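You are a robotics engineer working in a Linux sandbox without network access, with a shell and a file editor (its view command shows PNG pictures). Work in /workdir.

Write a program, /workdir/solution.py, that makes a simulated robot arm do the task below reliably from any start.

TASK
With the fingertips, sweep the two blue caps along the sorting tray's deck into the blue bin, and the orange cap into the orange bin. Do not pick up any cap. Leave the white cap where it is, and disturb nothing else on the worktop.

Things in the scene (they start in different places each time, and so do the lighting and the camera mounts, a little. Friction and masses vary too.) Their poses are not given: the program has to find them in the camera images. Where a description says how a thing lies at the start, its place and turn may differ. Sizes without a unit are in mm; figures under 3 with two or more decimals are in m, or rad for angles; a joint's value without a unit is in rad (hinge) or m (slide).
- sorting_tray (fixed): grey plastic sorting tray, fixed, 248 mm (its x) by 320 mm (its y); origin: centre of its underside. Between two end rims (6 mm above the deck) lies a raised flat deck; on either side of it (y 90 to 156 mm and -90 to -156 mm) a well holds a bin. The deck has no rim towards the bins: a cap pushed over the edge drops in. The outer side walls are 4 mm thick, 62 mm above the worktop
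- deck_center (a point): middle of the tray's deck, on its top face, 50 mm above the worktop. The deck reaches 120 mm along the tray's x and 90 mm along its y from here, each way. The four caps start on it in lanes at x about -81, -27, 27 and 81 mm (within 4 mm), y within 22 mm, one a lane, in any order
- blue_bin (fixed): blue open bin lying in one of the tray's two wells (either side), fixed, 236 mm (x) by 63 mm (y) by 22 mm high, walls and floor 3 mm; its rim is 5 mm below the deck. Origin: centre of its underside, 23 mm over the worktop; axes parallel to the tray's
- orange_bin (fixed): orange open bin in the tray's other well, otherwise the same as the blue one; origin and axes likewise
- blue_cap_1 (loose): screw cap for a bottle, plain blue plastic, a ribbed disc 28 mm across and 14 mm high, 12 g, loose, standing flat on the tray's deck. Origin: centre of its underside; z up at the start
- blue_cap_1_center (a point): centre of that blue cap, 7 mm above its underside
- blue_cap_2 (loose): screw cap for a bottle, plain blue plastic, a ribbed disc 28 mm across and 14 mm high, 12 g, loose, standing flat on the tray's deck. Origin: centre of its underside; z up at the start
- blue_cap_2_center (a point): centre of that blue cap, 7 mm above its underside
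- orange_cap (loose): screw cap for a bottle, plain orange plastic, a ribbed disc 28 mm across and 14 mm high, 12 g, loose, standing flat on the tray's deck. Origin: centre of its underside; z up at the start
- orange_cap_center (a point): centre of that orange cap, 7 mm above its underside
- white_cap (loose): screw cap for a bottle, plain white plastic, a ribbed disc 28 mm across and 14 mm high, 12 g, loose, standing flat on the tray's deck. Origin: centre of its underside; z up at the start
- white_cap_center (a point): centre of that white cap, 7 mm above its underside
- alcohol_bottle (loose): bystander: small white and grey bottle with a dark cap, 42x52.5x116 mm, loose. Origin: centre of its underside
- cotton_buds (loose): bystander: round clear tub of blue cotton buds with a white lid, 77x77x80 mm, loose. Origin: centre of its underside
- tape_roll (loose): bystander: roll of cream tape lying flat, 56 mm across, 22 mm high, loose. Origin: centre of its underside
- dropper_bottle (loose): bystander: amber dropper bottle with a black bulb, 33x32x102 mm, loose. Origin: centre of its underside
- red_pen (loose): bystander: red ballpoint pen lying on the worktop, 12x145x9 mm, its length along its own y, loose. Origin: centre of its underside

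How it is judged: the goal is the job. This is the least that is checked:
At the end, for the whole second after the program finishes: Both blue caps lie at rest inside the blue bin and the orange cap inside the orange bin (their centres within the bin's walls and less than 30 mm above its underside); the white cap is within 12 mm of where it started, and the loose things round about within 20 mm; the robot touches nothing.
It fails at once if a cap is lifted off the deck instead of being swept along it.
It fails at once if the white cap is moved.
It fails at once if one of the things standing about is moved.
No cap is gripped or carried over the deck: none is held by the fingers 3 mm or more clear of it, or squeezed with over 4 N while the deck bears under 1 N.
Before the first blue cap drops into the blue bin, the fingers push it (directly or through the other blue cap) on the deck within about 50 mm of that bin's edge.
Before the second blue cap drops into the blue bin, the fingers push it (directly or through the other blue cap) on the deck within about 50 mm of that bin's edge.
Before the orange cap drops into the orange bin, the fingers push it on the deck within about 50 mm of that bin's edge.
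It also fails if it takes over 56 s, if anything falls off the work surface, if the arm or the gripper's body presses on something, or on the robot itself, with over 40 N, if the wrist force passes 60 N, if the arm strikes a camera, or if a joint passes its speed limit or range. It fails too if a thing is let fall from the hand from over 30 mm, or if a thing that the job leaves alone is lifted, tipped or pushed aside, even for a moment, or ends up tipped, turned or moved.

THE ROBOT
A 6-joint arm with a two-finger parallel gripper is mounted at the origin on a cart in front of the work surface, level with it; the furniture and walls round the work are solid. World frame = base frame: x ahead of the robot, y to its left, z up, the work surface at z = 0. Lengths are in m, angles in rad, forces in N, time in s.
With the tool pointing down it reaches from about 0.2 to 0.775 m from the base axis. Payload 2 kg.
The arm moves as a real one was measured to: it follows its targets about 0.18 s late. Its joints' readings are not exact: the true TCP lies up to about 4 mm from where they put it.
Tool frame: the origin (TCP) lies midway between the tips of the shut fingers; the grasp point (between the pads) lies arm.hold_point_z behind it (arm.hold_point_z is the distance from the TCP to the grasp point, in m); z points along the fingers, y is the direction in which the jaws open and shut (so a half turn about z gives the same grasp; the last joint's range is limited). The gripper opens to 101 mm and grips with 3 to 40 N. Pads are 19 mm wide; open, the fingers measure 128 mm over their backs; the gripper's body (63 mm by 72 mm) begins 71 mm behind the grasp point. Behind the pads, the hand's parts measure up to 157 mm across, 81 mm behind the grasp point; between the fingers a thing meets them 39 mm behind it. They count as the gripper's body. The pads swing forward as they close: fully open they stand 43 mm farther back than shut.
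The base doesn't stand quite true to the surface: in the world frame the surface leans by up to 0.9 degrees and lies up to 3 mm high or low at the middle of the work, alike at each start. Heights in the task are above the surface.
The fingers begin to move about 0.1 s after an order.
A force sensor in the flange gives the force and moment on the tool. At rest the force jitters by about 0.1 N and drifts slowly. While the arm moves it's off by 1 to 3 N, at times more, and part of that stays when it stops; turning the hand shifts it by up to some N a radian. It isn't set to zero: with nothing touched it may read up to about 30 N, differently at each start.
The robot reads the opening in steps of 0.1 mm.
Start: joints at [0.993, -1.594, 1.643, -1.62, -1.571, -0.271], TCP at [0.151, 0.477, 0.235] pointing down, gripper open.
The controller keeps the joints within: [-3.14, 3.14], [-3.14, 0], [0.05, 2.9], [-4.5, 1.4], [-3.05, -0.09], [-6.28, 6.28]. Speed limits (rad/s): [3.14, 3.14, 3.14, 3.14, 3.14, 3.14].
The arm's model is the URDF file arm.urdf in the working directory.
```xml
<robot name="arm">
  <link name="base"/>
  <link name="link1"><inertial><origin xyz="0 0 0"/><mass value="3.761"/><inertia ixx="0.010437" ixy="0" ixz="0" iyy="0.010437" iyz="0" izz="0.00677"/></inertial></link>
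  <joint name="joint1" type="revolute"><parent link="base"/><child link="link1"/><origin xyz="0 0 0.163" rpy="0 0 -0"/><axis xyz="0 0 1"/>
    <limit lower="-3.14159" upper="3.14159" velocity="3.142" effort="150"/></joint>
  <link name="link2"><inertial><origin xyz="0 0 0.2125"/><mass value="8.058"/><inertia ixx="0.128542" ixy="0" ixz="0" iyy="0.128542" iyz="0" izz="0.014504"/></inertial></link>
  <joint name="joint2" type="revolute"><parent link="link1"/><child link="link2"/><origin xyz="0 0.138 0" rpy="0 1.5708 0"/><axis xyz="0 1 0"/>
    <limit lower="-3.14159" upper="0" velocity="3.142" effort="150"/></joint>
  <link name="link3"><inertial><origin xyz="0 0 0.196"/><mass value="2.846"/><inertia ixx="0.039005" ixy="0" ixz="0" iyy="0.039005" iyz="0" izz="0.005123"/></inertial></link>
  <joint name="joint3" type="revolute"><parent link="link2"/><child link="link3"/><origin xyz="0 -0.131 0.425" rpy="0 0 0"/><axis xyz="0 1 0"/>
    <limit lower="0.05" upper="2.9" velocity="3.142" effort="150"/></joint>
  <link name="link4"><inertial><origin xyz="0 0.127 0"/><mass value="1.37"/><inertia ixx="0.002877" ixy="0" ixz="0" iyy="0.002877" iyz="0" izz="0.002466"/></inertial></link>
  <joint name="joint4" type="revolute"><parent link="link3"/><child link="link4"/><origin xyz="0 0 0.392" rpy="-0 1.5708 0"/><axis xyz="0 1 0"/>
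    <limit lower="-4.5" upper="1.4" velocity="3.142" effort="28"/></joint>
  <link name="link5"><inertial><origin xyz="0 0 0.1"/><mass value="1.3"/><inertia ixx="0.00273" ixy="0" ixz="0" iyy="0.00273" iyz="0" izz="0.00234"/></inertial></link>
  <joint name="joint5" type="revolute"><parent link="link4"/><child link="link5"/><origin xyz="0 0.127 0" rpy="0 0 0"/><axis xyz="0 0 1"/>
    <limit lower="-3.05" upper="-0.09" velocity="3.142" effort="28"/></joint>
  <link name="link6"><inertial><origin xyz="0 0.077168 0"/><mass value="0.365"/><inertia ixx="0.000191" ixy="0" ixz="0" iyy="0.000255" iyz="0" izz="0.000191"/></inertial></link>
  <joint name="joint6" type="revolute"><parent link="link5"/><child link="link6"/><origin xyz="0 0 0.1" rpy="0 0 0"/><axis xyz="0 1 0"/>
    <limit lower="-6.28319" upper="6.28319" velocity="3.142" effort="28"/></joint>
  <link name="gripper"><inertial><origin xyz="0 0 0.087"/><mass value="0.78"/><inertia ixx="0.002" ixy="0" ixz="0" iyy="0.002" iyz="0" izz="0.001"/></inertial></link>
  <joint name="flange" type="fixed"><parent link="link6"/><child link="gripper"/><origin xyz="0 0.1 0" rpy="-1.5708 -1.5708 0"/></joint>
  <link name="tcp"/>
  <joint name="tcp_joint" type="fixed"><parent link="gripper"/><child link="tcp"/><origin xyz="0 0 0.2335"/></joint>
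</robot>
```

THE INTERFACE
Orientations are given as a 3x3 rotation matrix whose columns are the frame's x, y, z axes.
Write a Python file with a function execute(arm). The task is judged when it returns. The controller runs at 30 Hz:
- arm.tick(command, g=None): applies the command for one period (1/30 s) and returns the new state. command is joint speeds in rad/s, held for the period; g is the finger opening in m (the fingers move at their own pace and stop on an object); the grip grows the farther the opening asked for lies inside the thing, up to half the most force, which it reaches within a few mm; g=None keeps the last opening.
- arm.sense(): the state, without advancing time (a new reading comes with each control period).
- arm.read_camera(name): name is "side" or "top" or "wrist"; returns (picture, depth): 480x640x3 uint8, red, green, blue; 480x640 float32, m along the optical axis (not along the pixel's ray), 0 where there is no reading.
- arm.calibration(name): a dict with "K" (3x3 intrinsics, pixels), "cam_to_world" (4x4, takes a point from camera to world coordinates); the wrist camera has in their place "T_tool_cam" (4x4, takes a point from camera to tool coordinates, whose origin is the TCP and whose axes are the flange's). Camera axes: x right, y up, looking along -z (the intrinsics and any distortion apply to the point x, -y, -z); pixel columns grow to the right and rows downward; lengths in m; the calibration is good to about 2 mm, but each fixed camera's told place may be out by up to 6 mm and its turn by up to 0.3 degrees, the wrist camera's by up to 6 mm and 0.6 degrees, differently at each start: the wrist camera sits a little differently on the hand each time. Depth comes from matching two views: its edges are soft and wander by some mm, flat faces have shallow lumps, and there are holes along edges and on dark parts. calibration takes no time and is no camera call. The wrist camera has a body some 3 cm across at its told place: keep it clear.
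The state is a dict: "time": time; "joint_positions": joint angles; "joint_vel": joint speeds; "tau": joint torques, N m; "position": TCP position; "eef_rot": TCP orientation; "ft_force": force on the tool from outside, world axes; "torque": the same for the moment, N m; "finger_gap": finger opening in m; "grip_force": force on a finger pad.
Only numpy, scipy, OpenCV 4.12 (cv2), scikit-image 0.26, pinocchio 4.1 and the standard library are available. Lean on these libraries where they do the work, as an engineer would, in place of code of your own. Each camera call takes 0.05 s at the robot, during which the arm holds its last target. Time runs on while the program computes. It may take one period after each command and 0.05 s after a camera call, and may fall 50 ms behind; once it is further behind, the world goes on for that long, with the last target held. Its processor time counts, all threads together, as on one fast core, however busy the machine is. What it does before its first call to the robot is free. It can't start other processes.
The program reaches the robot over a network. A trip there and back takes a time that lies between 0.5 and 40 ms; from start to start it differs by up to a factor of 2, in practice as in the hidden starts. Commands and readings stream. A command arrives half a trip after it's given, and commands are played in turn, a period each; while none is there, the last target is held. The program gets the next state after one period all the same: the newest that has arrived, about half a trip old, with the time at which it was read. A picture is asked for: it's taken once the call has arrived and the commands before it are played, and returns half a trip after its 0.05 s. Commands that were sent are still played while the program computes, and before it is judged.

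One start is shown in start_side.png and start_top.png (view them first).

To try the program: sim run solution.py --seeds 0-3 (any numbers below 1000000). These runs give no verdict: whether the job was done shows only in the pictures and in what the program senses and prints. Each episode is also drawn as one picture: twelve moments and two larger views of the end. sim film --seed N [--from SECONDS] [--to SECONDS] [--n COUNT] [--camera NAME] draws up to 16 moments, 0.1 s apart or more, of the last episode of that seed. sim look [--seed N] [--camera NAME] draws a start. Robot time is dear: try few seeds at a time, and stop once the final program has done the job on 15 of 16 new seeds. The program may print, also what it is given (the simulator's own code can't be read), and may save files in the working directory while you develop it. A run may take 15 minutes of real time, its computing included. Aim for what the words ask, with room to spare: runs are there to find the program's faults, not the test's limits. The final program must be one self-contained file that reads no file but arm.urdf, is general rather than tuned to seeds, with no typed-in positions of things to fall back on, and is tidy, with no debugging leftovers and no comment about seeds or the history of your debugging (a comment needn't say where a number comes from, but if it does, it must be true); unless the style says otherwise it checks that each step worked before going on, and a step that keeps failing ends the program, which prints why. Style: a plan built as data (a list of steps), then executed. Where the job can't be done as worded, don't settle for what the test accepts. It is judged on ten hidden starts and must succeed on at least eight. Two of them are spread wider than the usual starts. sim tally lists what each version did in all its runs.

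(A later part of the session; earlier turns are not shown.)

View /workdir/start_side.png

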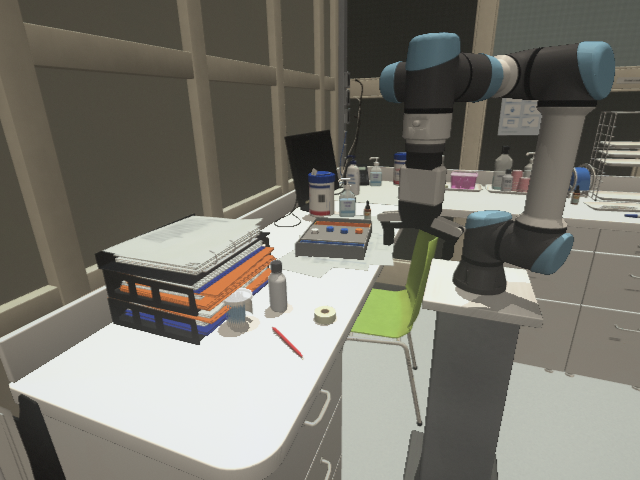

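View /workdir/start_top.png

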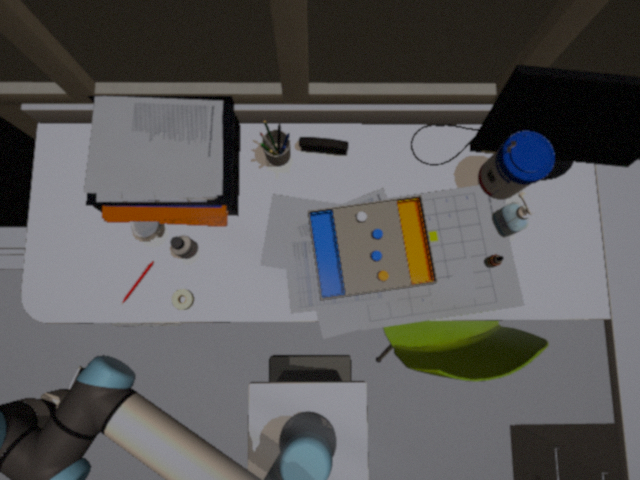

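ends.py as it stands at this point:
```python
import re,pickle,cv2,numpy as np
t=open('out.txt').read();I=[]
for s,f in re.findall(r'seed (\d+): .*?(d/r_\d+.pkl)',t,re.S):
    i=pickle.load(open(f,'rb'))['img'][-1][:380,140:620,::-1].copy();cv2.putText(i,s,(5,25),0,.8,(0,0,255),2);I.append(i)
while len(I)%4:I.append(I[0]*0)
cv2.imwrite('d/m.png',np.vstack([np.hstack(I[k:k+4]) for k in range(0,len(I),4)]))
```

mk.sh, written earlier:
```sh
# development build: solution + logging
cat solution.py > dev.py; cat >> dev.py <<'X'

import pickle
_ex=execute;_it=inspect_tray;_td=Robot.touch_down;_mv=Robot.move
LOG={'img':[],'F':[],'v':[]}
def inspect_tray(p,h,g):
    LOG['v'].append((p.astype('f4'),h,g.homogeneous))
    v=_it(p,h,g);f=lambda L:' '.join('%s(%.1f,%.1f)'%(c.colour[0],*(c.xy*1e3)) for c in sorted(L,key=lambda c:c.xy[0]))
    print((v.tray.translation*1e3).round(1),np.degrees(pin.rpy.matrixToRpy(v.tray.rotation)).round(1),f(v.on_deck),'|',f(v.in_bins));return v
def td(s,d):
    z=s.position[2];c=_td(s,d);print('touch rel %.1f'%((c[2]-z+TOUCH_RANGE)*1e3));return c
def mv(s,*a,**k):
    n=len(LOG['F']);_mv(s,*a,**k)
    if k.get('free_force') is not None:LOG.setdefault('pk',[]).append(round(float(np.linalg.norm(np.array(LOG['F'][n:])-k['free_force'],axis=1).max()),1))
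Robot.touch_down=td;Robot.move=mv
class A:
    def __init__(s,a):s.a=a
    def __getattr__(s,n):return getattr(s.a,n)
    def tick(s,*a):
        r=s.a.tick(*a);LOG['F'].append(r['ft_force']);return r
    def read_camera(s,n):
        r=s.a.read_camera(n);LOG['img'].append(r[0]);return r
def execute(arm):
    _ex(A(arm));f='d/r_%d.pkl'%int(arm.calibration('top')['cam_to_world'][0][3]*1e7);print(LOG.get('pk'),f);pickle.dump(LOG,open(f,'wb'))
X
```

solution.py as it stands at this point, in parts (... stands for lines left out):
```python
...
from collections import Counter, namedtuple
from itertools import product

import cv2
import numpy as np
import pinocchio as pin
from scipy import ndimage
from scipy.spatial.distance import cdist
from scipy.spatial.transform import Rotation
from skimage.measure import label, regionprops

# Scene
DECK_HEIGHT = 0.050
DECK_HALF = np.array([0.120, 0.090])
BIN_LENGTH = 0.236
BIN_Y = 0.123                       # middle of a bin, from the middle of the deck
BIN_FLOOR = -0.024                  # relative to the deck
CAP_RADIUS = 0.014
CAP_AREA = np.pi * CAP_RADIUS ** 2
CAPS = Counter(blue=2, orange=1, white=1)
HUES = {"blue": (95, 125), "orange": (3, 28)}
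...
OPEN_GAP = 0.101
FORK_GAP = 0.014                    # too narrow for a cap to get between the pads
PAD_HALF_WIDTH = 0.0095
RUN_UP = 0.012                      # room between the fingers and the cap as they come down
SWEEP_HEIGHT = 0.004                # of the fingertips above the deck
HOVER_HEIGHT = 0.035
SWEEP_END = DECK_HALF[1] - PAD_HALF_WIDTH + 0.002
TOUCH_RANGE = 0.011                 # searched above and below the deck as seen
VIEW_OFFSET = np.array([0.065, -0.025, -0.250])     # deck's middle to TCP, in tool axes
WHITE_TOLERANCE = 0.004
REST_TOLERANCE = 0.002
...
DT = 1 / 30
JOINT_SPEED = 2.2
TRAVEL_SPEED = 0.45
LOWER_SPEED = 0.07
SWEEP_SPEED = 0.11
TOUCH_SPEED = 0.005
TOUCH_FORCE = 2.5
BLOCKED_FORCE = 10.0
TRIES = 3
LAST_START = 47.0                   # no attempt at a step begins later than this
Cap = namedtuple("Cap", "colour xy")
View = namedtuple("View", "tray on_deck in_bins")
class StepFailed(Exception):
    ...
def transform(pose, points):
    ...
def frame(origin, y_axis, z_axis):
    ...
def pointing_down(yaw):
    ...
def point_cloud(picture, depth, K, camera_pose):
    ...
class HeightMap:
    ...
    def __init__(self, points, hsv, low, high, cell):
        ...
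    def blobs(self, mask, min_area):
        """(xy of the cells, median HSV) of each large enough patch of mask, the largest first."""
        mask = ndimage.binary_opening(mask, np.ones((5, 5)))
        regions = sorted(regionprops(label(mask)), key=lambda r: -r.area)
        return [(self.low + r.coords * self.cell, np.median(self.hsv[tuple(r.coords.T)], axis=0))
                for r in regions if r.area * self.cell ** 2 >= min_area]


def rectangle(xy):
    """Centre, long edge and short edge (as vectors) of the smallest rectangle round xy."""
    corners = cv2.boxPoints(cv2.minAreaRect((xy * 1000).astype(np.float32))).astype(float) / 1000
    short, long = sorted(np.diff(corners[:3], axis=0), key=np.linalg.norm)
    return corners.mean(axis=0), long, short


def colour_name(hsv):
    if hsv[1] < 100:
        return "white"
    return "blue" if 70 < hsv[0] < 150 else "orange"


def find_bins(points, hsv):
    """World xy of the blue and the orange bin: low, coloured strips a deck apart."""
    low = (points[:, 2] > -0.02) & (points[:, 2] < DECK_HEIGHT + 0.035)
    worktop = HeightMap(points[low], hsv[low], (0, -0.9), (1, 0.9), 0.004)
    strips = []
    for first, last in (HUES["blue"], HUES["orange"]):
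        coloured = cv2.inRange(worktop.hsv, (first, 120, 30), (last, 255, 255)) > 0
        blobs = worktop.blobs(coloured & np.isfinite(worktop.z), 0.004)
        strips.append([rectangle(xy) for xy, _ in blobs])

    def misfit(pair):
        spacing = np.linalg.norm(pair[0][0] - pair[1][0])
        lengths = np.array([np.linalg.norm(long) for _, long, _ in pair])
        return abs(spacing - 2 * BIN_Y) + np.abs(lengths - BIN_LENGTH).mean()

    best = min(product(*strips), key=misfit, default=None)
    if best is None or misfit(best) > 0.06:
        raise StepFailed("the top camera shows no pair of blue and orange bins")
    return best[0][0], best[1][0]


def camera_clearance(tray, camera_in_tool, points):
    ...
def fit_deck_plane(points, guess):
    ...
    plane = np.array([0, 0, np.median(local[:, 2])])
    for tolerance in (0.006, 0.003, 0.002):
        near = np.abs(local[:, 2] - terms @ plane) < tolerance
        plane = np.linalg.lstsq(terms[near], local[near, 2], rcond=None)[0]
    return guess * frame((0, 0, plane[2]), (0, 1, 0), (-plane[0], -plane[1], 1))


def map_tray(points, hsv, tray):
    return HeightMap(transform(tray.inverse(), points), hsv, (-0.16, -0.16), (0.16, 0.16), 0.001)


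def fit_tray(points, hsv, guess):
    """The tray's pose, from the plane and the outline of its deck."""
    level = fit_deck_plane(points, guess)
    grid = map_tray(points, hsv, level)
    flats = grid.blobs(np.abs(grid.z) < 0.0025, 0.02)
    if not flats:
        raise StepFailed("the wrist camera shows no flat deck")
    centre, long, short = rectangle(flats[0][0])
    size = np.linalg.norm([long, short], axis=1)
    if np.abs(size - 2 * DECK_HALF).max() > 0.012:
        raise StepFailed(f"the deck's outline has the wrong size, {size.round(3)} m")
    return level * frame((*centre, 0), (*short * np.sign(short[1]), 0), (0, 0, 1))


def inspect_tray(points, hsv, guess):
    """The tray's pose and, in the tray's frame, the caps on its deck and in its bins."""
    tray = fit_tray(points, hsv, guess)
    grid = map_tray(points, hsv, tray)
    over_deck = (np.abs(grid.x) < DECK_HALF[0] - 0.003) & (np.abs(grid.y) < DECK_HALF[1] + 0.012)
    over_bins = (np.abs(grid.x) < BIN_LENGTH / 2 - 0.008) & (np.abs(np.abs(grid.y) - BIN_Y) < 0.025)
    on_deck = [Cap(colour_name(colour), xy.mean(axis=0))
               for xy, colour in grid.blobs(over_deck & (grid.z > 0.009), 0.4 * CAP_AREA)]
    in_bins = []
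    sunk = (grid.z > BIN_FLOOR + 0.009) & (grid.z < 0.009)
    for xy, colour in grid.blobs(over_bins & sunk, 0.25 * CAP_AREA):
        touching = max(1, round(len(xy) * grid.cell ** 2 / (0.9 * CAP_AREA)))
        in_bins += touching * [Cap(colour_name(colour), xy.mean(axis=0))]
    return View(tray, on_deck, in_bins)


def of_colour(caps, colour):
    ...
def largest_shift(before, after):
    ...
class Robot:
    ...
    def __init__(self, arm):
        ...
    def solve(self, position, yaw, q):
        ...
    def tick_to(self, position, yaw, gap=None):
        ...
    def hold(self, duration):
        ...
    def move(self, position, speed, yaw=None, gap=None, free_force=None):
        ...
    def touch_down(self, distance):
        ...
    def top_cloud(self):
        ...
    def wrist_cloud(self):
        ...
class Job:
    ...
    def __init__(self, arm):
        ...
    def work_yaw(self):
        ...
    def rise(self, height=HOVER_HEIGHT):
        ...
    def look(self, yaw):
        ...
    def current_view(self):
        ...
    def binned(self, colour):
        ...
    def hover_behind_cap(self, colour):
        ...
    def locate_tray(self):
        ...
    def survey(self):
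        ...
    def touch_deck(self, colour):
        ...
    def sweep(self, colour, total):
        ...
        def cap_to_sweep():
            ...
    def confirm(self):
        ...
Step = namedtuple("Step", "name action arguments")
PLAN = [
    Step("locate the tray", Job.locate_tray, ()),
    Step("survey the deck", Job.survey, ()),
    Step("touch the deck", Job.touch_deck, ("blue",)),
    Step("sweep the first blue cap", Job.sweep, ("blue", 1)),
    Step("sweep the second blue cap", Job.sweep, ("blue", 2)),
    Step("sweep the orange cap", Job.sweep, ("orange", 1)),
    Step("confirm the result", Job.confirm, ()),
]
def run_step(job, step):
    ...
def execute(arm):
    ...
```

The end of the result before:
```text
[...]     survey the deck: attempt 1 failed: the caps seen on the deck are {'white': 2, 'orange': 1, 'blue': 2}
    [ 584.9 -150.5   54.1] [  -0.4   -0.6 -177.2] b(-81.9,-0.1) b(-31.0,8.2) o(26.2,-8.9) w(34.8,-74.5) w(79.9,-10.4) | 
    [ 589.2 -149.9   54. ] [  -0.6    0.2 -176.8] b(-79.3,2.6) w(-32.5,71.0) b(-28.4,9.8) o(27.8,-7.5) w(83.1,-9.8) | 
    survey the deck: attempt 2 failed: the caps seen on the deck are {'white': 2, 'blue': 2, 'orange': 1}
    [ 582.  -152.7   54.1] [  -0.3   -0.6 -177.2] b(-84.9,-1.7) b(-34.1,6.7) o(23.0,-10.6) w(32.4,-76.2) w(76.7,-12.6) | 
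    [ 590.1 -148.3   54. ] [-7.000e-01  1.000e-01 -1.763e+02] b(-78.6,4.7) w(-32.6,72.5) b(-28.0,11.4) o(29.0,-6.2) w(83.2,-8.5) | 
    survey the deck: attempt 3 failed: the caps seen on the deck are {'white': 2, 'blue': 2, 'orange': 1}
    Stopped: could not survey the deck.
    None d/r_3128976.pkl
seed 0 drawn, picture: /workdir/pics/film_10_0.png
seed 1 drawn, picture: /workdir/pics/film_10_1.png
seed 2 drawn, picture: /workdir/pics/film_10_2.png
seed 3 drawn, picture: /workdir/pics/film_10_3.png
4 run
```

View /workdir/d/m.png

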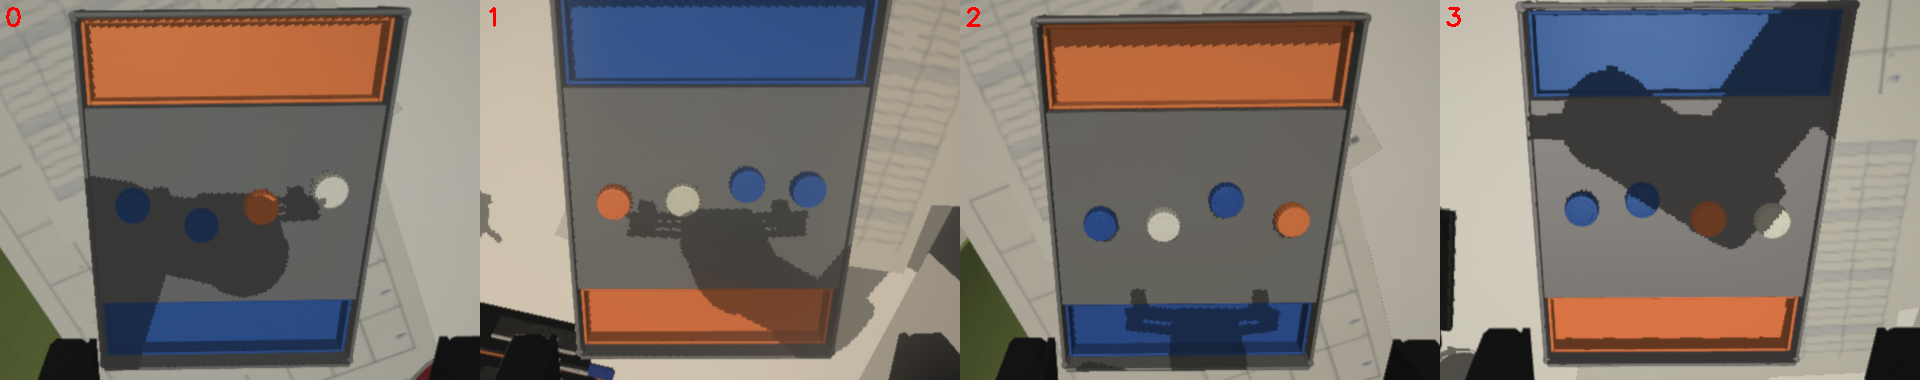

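```bash
cd /workdir; cat > an.py <<'E'
from solution import *
import pickle,glob
R=[]
for f in sorted(glob.glob('d/r_*.pkl')):
    row=[]
    for p,h,g in pickle.load(open(f,'rb'))['v'][:2]:
        m=p[:,2]<.1;p=p[m];h=h[m];lv=fit_deck_plane(p,pin.SE3(g));G=map_tray(p,h,lv)
        H=cv2.applyColorMap(np.clip((np.nan_to_num(G.z)+.03)/.05*255,0,255).astype('u1'),cv2.COLORMAP_TURBO);H[np.isnan(G.z)]=255;row.append(cv2.resize(H,None,fx=1.5,fy=1.5))
        pr=np.nanmedian(G.z[:,100:220],1)*1e3;print(np.nan_to_num(pr[26:52],nan=99).round().astype(int),np.nan_to_num(pr[270:296],nan=99).round().astype(int))
    R.append(np.vstack(row))
cv2.imwrite('d/m.png',np.hstack(R))
E
python3 -W ignore an.py
```

View /workdir/d/m.png

```text
[-3  0  2  3  4  4  3  1  1  0  0  0  0  0  0  0  0  0  0  0  0  0  0  0
  0  0] [  0   0   1   2   3   3   1  -1  -7 -10 -14 -20 -24 -27 -31 -36 -38 -41
 -42 -43 -43 -43 -43 -43 -44 -44]
[-26 -23 -19 -15 -11  -6  -4   0   3   3   3   3   1   1   0   0   0   0
   0   0   0   0   0   0   0   0] [  0   0   0   0   0   1   1   3   4   4   3   3   0  -1  -4  -5  -7 -10
 -12 -14 -15 -18 -21 -24 -25 -27]
[-31 -29 -26 -25 -21 -20 -17 -15 -14 -11  -9  -6  -4  -3   0   1   3   3
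   4   3   1   1   0   0   0   0] [  0   0   0   0   0   0   0   0   0   0   0   0   0   1   2   3   3   3
   2  -2  -6  -9 -15 -18 -23 -27]
[-27 -21 -16 -12  -9  -4   0   2   3   3   3   1   1   0   0   0   0   0
   0   0   0   0   0   0   0   0] [  0   0   0   0   1   2   4   4   3   2   1  -2  -4  -6  -8 -10 -11 -13
 -16 -18 -21 -23 -25 -27 -28 -30]
[-12  -9  -8  -6  -4  -3   0   1   3   4   4   4   2   1   0   0   0   0
   0   0   0   0   0   0   0   0] [  0   0   0   0   0   0   1   2   3   3   3   1  -3  -7 -11 -16 -21 -29
 -30 -35 -38 -40 -42 -43 -43 -44]
[-28 -26 -22 -14 -10  -7  -4   0   3   3   3   2   1   0   0   0   0   0
   0   0   0   0   0   0   0   0] [  0   0   0   0   1   2   4   4   4   3   2  -1  -2  -4  -6  -8 -10 -13
 -14 -17 -19 -21 -23 -24 -27 -29]
[-27 -25 -24 -21 -18 -16 -14 -11 -10  -8  -5  -4  -2   1   2   3   3   3
   2   1   0   0   0   0   0   0] [  0   0   0   0   0   0   0   0   0   0   0   1   1   3   3   3   1  -1
  -6  -9 -12 -19 -24 -28 -30 -33]
[-48 -45 -42 -38 -33 -30 -24 -18 -15 -11  -6  -2   1   3   3   2   1   1
   1   0   0   0   0   0   0   0] [  0   0   0   0   0   0   0   0   1   1   3   4   4   4   3   1  -1  -3
  -5  -7  -8 -10 -12 -15 -17 -19]
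```

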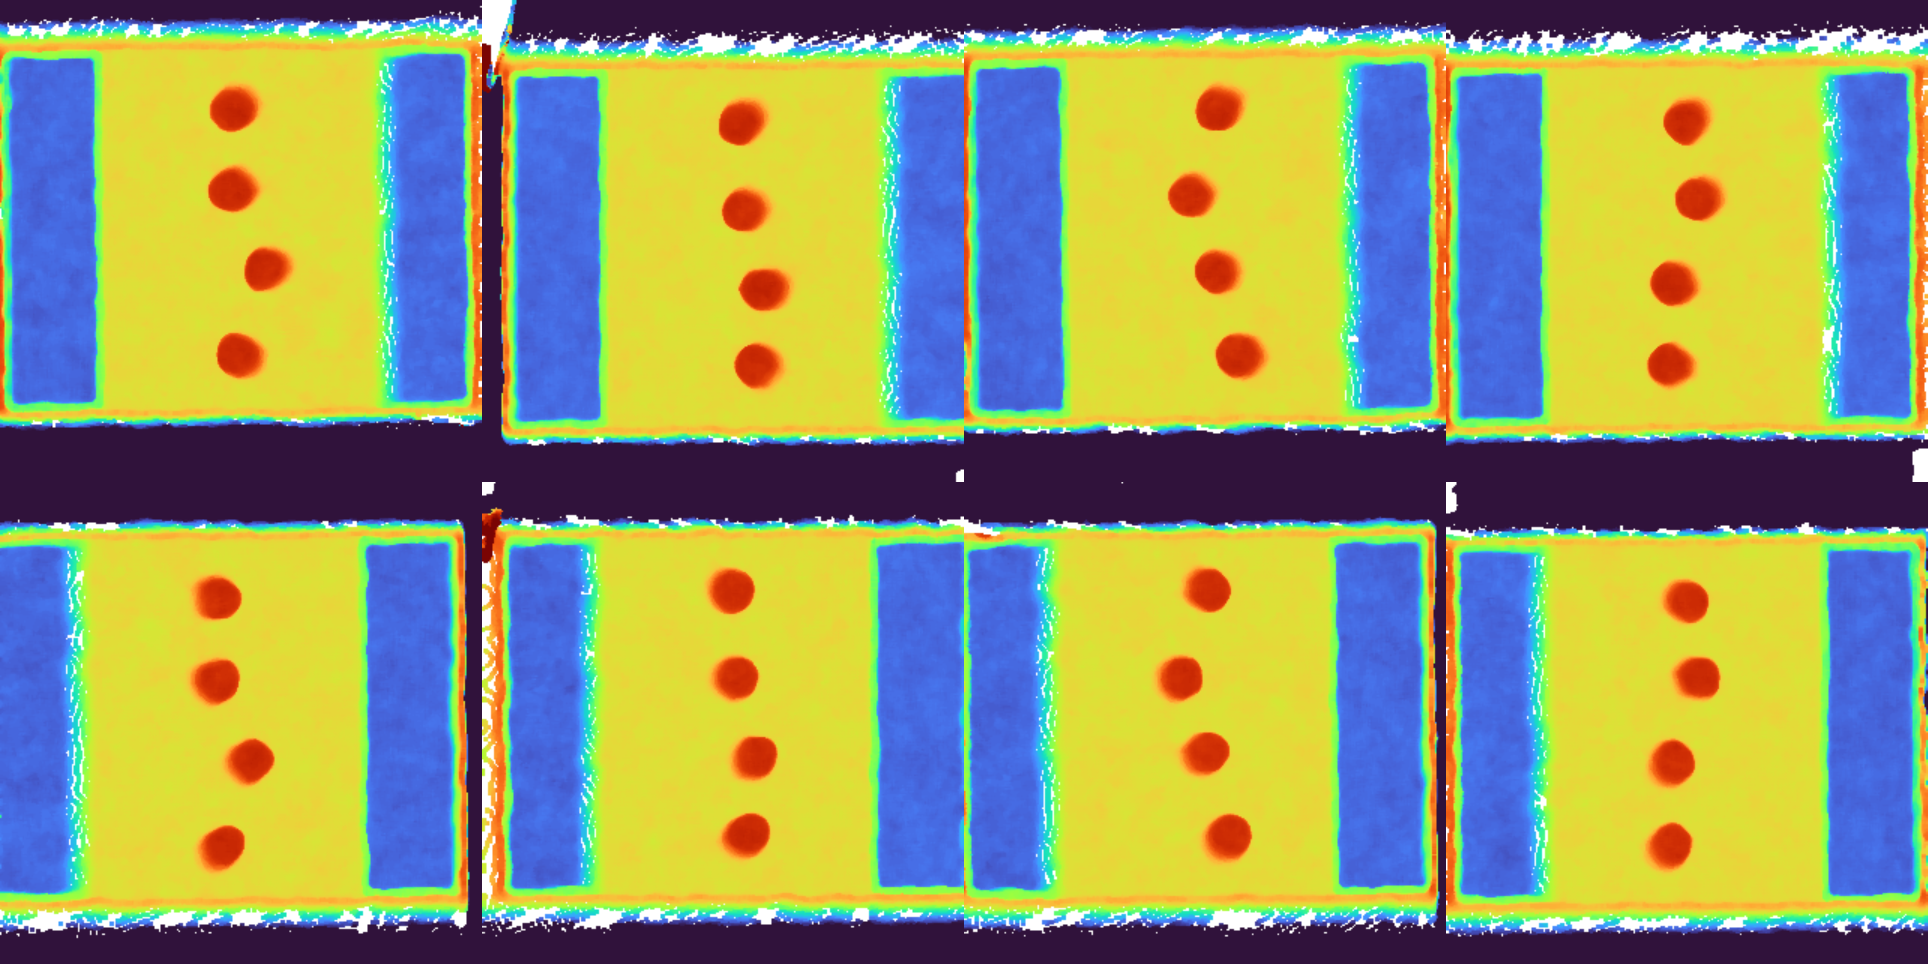

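```bash
cd /workdir; python3 - <<'E'
s=open('solution.py').read()
a=s.index('def map_tray');b=s.index('def inspect_tray')
s=s[:a]+'''def map_tray(points, hsv, tray):
    """A height map in the tray's frame, without what is well above the caps, such as the hand."""
    local = transform(tray.inverse(), points)
    low = local[:, 2] < HOVER_HEIGHT
    return HeightMap(local[low], hsv[low], (-0.16, -0.16), (0.16, 0.16), 0.001)


def fit_tray(points, hsv, guess):
    """The tray's pose, from the deck's plane, its two open edges and its two end rims."""
    level = fit_deck_plane(points, guess)
    grid = map_tray(points, hsv, level)
    z, axis = np.nan_to_num(grid.z), grid.x[:, 0]
    rows, columns = (np.abs(axis) < half - 0.03 for half in DECK_HALF)
    drop = z[rows] < -0.003
    edges = [np.where(drop & (side * axis > 0), side * axis, axis[-1]).min(axis=1)
             for side in (1, -1)]
    rims = [np.median(axis[end][z[end][:, columns].argmax(axis=0)])
            for end in (axis > DECK_HALF[0] - 0.025, axis < 0.025 - DECK_HALF[0])]
    size = np.array([rims[0] - rims[1], np.median(edges[0] + edges[1])])
    if np.abs(size - 2 * DECK_HALF).max() > 0.012:
        raise StepFailed(f"the deck's outline has the wrong size, {size.round(3)} m")
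    slope, y = theilslopes((edges[0] - edges[1]) / 2, axis[rows], method="joint")[:2]
    x = np.mean(rims)
    return level * frame((x, y + slope * x, 0), (-slope, 1, 0), (0, 0, 1))


'''+s[b:]
s=s.replace("from skimage","from scipy.stats import theilslopes\nfrom skimage")
a=s.index('def rectangle');b=s.index('def colour_name')
s=s[:a]+'''def centre_and_length(xy):
    """Of the smallest rectangle round xy."""
    centre, sides, _ = cv2.minAreaRect((xy * 1000).astype(np.float32))
    return np.array(centre) / 1000, max(sides) / 1000


'''+s[b:]
s=s.replace("[rectangle(xy) for","[centre_and_length(xy) for").replace('''        spacing = np.linalg.norm(pair[0][0] - pair[1][0])
        lengths = np.array([np.linalg.norm(long) for _, long, _ in pair])
        return abs(spacing - 2 * BIN_Y) + np.abs(lengths - BIN_LENGTH).mean()
''','''        (blue, orange), lengths = zip(*pair)
        spacing = np.linalg.norm(blue - orange)
        return abs(spacing - 2 * BIN_Y) + np.abs(np.array(lengths) - BIN_LENGTH).mean()
''').replace(', the largest first."""','."""').replace('''        regions = sorted(regionprops(label(mask)), key=lambda r: -r.area)
''','').replace("for r in regions if","for r in regionprops(label(mask)) if")
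open('solution.py','w').write(s)
E
cat > an2.py <<'E'
from solution import *
import pickle,glob
f=lambda L:' '.join('%s(%.1f,%.1f)'%(c.colour[0],*(c.xy*1e3)) for c in sorted(L,key=lambda c:c.xy[0]))
for n in sorted(glob.glob('d/r_*.pkl')):
    print(n)
    for p,h,g in pickle.load(open(n,'rb'))['v']:
        v=inspect_tray(p,h,pin.SE3(g));print((v.tray.translation*1e3).round(1),np.degrees(pin.rpy.matrixToRpy(v.tray.rotation))[2].round(1),f(v.on_deck),'|',f(v.in_bins))
E
python3 an2.py
```

```text
d/r_2976629.pkl
[ 512.1 -218.8   49.1] -13.8 b(-79.3,-3.2) w(-25.7,-4.8) b(27.1,16.9) o(84.4,-1.6) | 
[ 514.  -229.5   49.1] -14.2 b(-79.5,-3.4) w(-24.2,-4.6) b(28.6,17.9) o(86.3,-1.2) | 
[ 511.6 -218.7   49.2] -14.1 b(-79.2,-3.6) w(-24.9,-5.3) b(27.3,17.1) o(84.9,-1.2) | 
[ 514.  -229.5   49.1] -13.9 b(-79.4,-3.2) w(-25.3,-4.5) b(28.2,17.8) o(87.0,-1.1) | 
[ 511.6 -218.8   49.2] -13.8 b(-79.0,-3.2) w(-25.1,-4.8) b(27.3,17.1) o(85.2,-1.7) | 
[ 514.  -229.5   49.1] -14.2 b(-79.4,-4.3) w(-24.6,-4.5) b(28.3,17.2) o(86.4,-1.0) | 
d/r_3113031.pkl
[548.9   1.6  53.8] -164.2 o(-82.3,-1.4) w(-23.8,0.6) b(28.5,13.7) b(79.3,8.8) | 
[556.2   8.9  53.7] -164.4 o(-82.7,-2.2) w(-25.1,1.0) b(27.7,13.8) b(79.3,8.3) | 
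[548.8   2.1  53.8] -164.2 o(-82.0,-1.3) w(-24.3,1.2) b(28.2,13.8) b(79.0,9.2) | 
[556.2   8.9  53.7] -164.2 o(-82.8,-1.8) w(-25.0,1.2) b(28.9,13.4) b(79.4,8.3) | 
[548.9   1.6  53.8] -164.2 o(-82.5,-1.4) w(-23.5,0.2) b(28.6,13.3) b(79.0,8.6) | 
[556.2   8.9  53.7] -164.2 o(-82.8,-1.3) w(-24.5,1.2) b(28.0,13.8) b(79.2,9.1) | 
d/r_3115406.pkl
[ 526.8 -250.3   52.1] -16.2 b(-84.4,9.8) b(-26.7,-8.9) o(24.3,7.8) w(79.7,22.7) | 
[ 524.  -256.    52.2] -16.2 b(-84.5,10.2) b(-25.7,-8.5) o(24.0,8.0) w(80.0,22.2) | 
[ 526.3 -250.1   52.1] -16.4 b(-83.9,9.9) b(-26.5,-9.0) o(24.9,8.5) w(80.2,22.4) | 
[ 524.1 -255.6   52.2] -16.1 b(-84.3,9.9) b(-26.0,-9.2) o(24.6,7.5) w(79.9,21.3) | 
[ 526.8 -250.1   52.1] -16.4 b(-84.9,9.7) b(-27.0,-9.4) o(24.3,7.9) w(79.7,22.2) | 
[ 524.2 -255.4   52.2] -16.3 b(-84.3,9.8) b(-26.1,-9.2) o(24.0,7.4) w(79.9,22.2) | 
d/r_3128976.pkl
[ 585.4 -150.5   54.1] -176.8 b(-81.5,0.7) b(-30.2,8.7) o(26.4,-8.5) w(80.1,-11.4) | 
[ 587.9 -150.5   54. ] -176.7 b(-80.9,2.2) b(-29.9,9.2) o(26.6,-8.4) w(81.7,-10.3) | 
[ 585.4 -150.3   54.1] -176.7 b(-81.5,0.4) b(-30.5,8.6) o(26.5,-8.7) w(80.2,-10.8) | 
[ 587.9 -150.4   54. ] -177.2 b(-80.5,1.7) b(-29.7,9.2) o(26.5,-7.8) w(81.7,-9.7) | 
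[ 585.4 -150.5   54. ] -176.8 b(-81.6,0.6) b(-30.5,8.5) o(26.6,-8.8) w(80.0,-11.2) | 
[ 587.4 -150.9   54. ] -177.2 b(-81.5,0.9) b(-31.0,8.6) o(26.4,-8.4) w(80.6,-9.6) |
```

```bash
cd /workdir; sh mk.sh; sim run dev.py --seeds 0-3 | tee out.txt; python3 ends.py
```

View /workdir/d/m.png

```text
seed 0: ran (33.03 s, 0.06 s of it while the program computed)
  peaks (forces smoothed over 0.04 s; joint_speed as a share of its limit): {'wrist_N': 8.67, 'joint_speed': 0.67}
  printed:
    [ 526.8 -250.3   52.1] [  0.5  -0.2 -16.2] b(-84.4,9.8) b(-26.7,-8.9) o(24.3,7.8) w(79.7,22.7) | 
    [ 523.6 -255.5   52.2] [  0.3   1.  -16.5] b(-84.0,9.0) b(-25.7,-8.7) o(24.7,8.0) w(80.5,22.6) | 
    touch rel -2.6
    [ 523.9 -255.7   52.2] [  0.3   1.  -16.3] b(-26.5,-9.2) o(24.3,7.6) w(80.9,22.2) | b(-88.8,-134.3)
    [ 523.9 -255.7   52.2] [  0.3   1.  -16.3] o(24.1,8.0) w(80.3,22.0) | b(-88.8,-134.4) b(-23.2,-134.6)
    [ 523.5 -255.3   52.1] [  0.3   0.9 -16.1] w(80.3,21.6) | b(-88.6,-134.4) b(-23.0,-134.5) o(27.8,134.8)
    [ 523.9 -255.7   52.1] [  0.3   0.9 -16.3] w(80.5,21.7) | b(-88.2,-134.6) b(-22.6,-134.1) o(26.5,135.2)
    Done: the blue and orange caps lie in their bins and the white cap is in its place.
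    [0.6, 1.5, 1.0, 1.7, 1.0, 1.0] d/r_3115406.pkl
seed 1: ran (31.38 s, 0.11 s of it while the program computed)
  peaks (forces smoothed over 0.04 s; joint_speed as a share of its limit): {'wrist_N': 8.95, 'joint_speed': 0.68}
  printed:
    [548.9   1.6  53.8] [  -0.3   -0.4 -164.2] o(-82.3,-1.4) w(-23.8,0.6) b(28.5,13.7) b(79.3,8.8) | 
    [555.7   8.7  53.7] [-7.000e-01  1.000e-01 -1.642e+02] o(-82.9,-2.2) w(-25.1,1.4) b(27.3,13.1) b(78.9,8.5) | 
    touch rel -2.4
    [555.5   8.7  53.7] [  -0.7    0.2 -164.2] o(-82.9,-1.8) w(-26.2,0.3) b(79.0,8.4) | b(28.2,137.0)
    [555.5   8.7  53.7] [  -0.7    0.2 -164.2] o(-82.8,-1.8) w(-25.8,0.5) | b(28.4,137.2) b(75.9,136.8)
    [556.    8.8  53.7] [  -0.7    0.2 -164.2] w(-25.4,0.5) | o(-82.4,-136.3) b(29.2,137.1) b(76.6,136.8)
    [556.    8.8  53.7] [  -0.7    0.2 -164.2] w(-25.3,1.1) | o(-82.4,-136.9) b(28.8,137.4) b(76.3,137.1)
    Done: the blue and orange caps lie in their bins and the white cap is in its place.
    [0.5, 1.9, 0.9, 1.1, 0.8, 1.6] d/r_3113031.pkl
seed 2: ran (32.9 s, 0.06 s of it while the program computed)
  peaks (forces smoothed over 0.04 s; joint_speed as a share of its limit): {'wrist_N': 9.61, 'joint_speed': 0.67}
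  printed:
    [ 512.1 -218.8   49.1] [  0.4   0.6 -13.8] b(-79.3,-3.2) w(-25.7,-4.8) b(27.1,16.9) o(84.4,-1.6) | 
    [ 514.5 -229.6   49.1] [  0.5   0.1 -13.9] b(-79.5,-3.3) w(-25.3,-4.5) b(27.6,17.2) o(85.7,-1.3) | 
    touch rel 0.8
    [ 514.6 -229.6   49.1] [  0.5   0.1 -13.9] w(-24.7,-4.7) b(27.7,17.4) o(85.6,-2.2) | b(-83.4,-131.3)
    [ 514.1 -229.5   49.1] [  0.5   0.2 -13.9] w(-24.2,-4.6) o(85.6,-2.0) | b(-83.2,-131.9) b(29.9,-106.5)
    [ 514.  -229.7   49.1] [  0.5   0.1 -14.1] w(-24.7,-4.5) | b(-82.9,-131.3) b(30.2,-105.8) o(84.0,133.7)
    [ 514.  -229.7   49.2] [  0.5   0.1 -14.1] w(-24.6,-4.6) | b(-82.2,-131.8) b(28.9,-105.6) o(84.2,133.5)
    Done: the blue and orange caps lie in their bins and the white cap is in its place.
    [0.4, 1.5, 1.1, 1.3, 1.0, 1.5] d/r_2976629.pkl
seed 3: ran (32.5 s, 0.17 s of it while the program computed)
  peaks (forces smoothed over 0.04 s; joint_speed as a share of its limit): {'wrist_N': 5.5, 'joint_speed': 0.67}
  printed:
    [ 585.4 -150.5   54.1] [  -0.4   -0.6 -176.8] b(-81.5,0.7) b(-30.2,8.7) o(26.4,-8.5) w(80.1,-11.4) | 
    [ 586.9 -150.7   53.9] [  -0.6    0.2 -176.9] b(-82.0,1.1) b(-31.0,9.3) o(25.5,-7.5) w(80.4,-9.9) | 
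    touch rel -4.1
    [ 587.2 -150.3   54. ] [  -0.6    0.2 -176.7] b(-31.0,9.4) o(26.0,-7.6) w(80.8,-10.1) | b(-76.7,135.2)
    [ 587.7 -150.5   54. ] [-6.000e-01  1.000e-01 -1.769e+02] o(26.1,-8.2) w(81.3,-10.2) | b(-76.7,135.0) b(-32.6,134.9)
    [ 587.7 -150.5   53.9] [-6.000e-01  1.000e-01 -1.769e+02] w(81.0,-10.2) | b(-76.5,135.1) b(-32.5,134.4) o(28.6,-135.8)
    [ 587.7 -150.5   54. ] [  -0.6    0.2 -176.9] w(81.2,-10.0) | b(-76.6,135.1) b(-32.8,134.6) o(28.7,-135.1)
    Done: the blue and orange caps lie in their bins and the white cap is in its place.
    [0.5, 1.4, 1.0, 1.4, 1.3, 1.6] d/r_3128976.pkl
seed 0 drawn, picture: /workdir/pics/film_14_0.png
seed 1 drawn, picture: /workdir/pics/film_14_1.png
seed 2 drawn, picture: /workdir/pics/film_14_2.png
seed 3 drawn, picture: /workdir/pics/film_14_3.png
4 run
```

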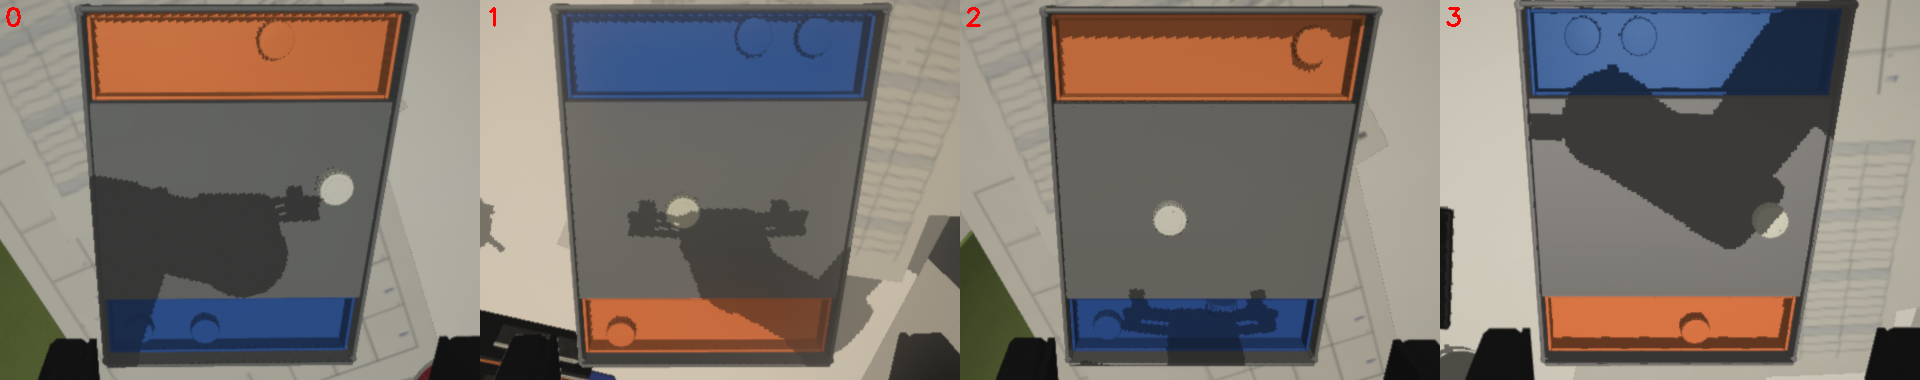

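```bash
cd /workdir; sim film --seed 1 --from 13.2 --to 16.2 --n 16 --camera wrist; python3 -W ignore - <<'E'
from solution import *
import pickle
L=pickle.load(open('d/r_2976629.pkl','rb'));p,h,g=L['v'][-1];t=fit_tray(p,h,pin.SE3(g));G=map_tray(p,h,t)
np.set_printoptions(linewidth=200);print(np.nan_to_num(G.z[168:212:3,36:74:2]*1e3,nan=99).round().astype(int))
cv2.imwrite('d/m.png',cv2.resize(L['img'][-1][270:380,200:480,::-1],None,fx=4,fy=4,interpolation=cv2.INTER_CUBIC)*1.6)
E
```

View /workdir/d/m.png

View /workdir/pics/film_14_1.png

```text
picture: /workdir/pics/part_0_1.png
[[-24 -24 -24 -24 -25 -24 -24 -24 -24 -23  99 -18 -15  99  99  -7  -4  -1  -1]
 [-24 -24 -24 -24 -25 -25 -24 -24 -24 -22 -20  99 -14 -11  -9  -5  -4  -1   0]
 [-24 -24 -24 -24 -24 -24 -24 -22 -22 -18 -18 -15 -11  -8  -8  -5  -3  -1   0]
 [-24 -23 -22 -21 -19 -16 -13 -11  -8  -7  -5  -5  -3  -5  -5  -4  -3   0   0]
 [-22 -21 -17 -15 -13  -9  -8  -5  -3  -2  -1   0   0  -1  -2  -3  -3  -1   0]
 [-19 -16 -14 -12  -8  -7  -4  -2   0   1   2   3   2   2   0  -3  -3  -2   0]
 [-17 -15 -11 -11  -7  -5  99   0   2   3   4   4   4   3   2  -3  -3  -2  -1]
 [ 99 -14 -13  99  -7  -6  -2   0   2   3   3   4   4   4   2  -4  -4  -2  -1]
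 [-17 -14 -14  -9  -9  -6  -3   0   1   2   3   3   3   3   1  -4  -3  -2  -1]
 [-19  99  99  99  -8  -6  -5  -2   0   1   1   2   2   2  -1  -4  -4  -2  -1]
 [ 99  99 -16 -11 -11  -9  99  -5  -3  -1  -1  -1   0  -1  -3  -4  -4  -2  -1]
 [-20 -20 -17 -14 -14 -12 -10 -10  -8  -6  -5  -5  -5  -5  -6  -5  -5  -3  -1]
 [-22 -21 -20 -18 -18 -16 -14 -14 -14 -12 -14 -14 -13 -11  -9  -8  -5  -4  -2]
 [-23 -23 -23 -23 -21 -20 -20 -20 -20 -19 -18 -16 -15 -13 -10  99  -5  -3  -2]
 [-24 -24 -24 -24 -24 -24 -24 -23 -23 -22 -20 -18 -15  99 -10  99  -5  -3  -2]]
[ WARN:0@0.437] global loadsave.cpp:1063 imwrite_ Unsupported depth image for selected encoder is fallbacked to CV_8U.
```

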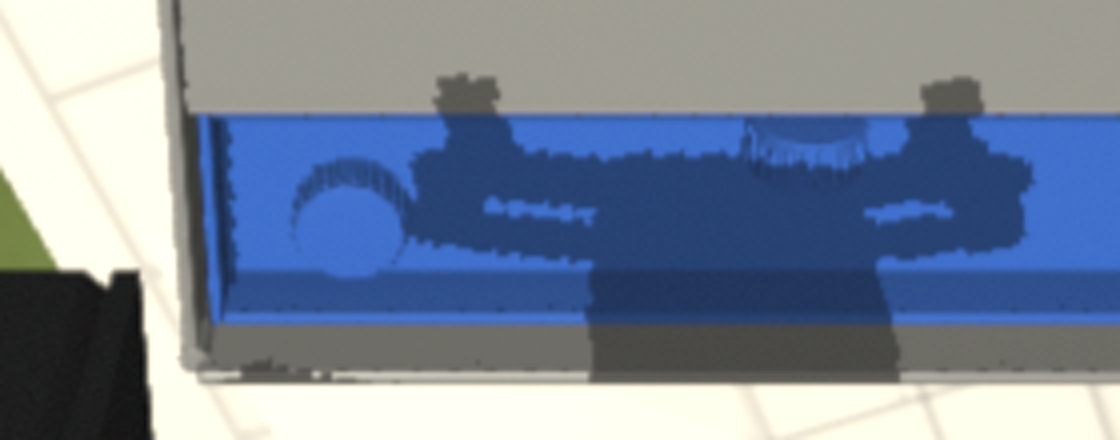

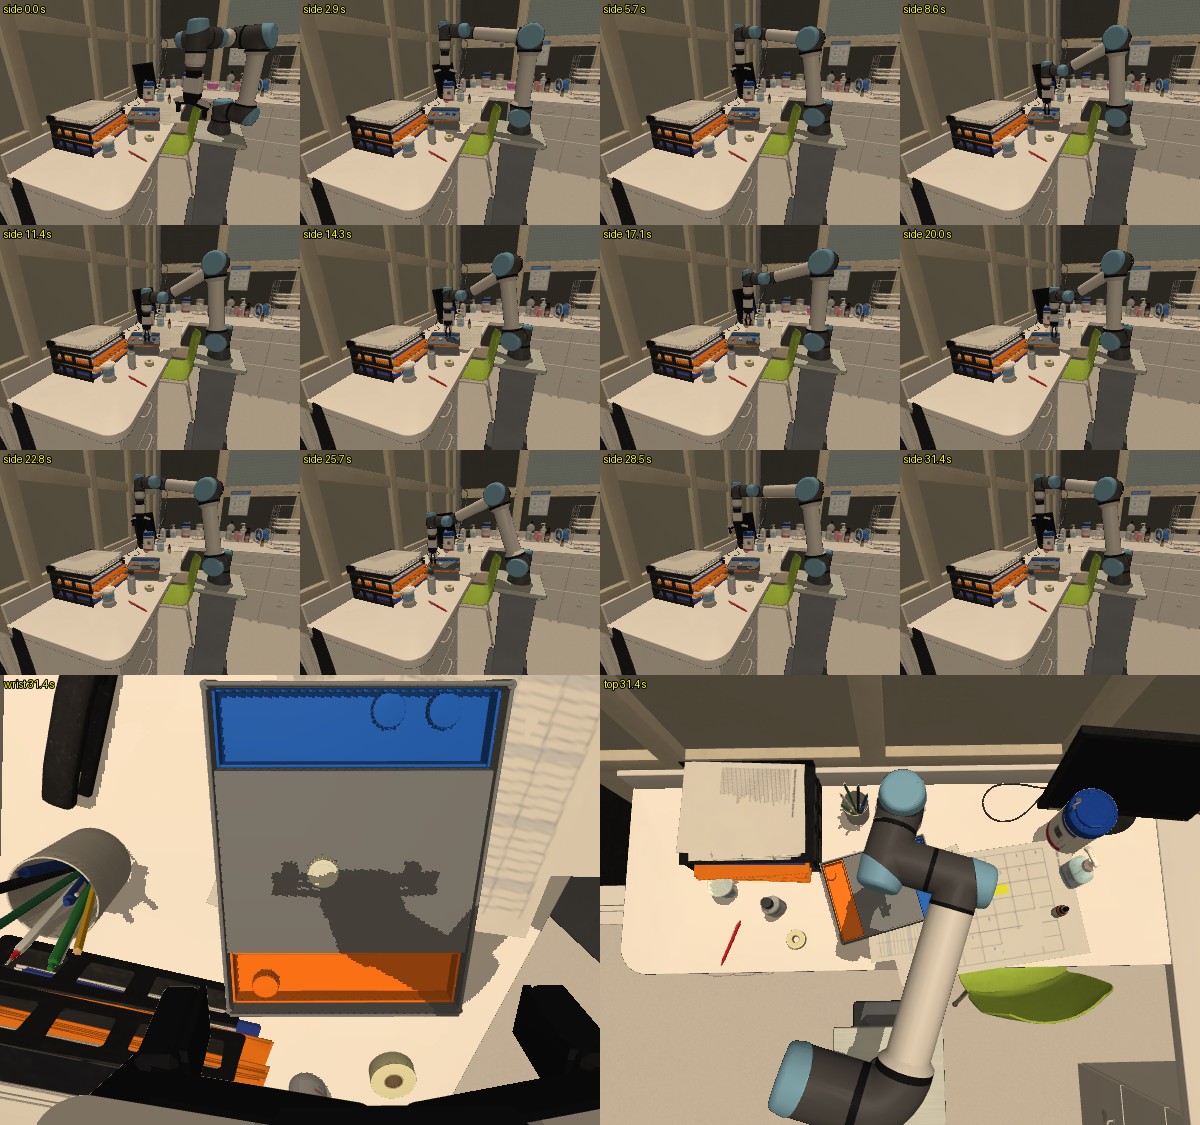

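View /workdir/pics/part_0_1.png

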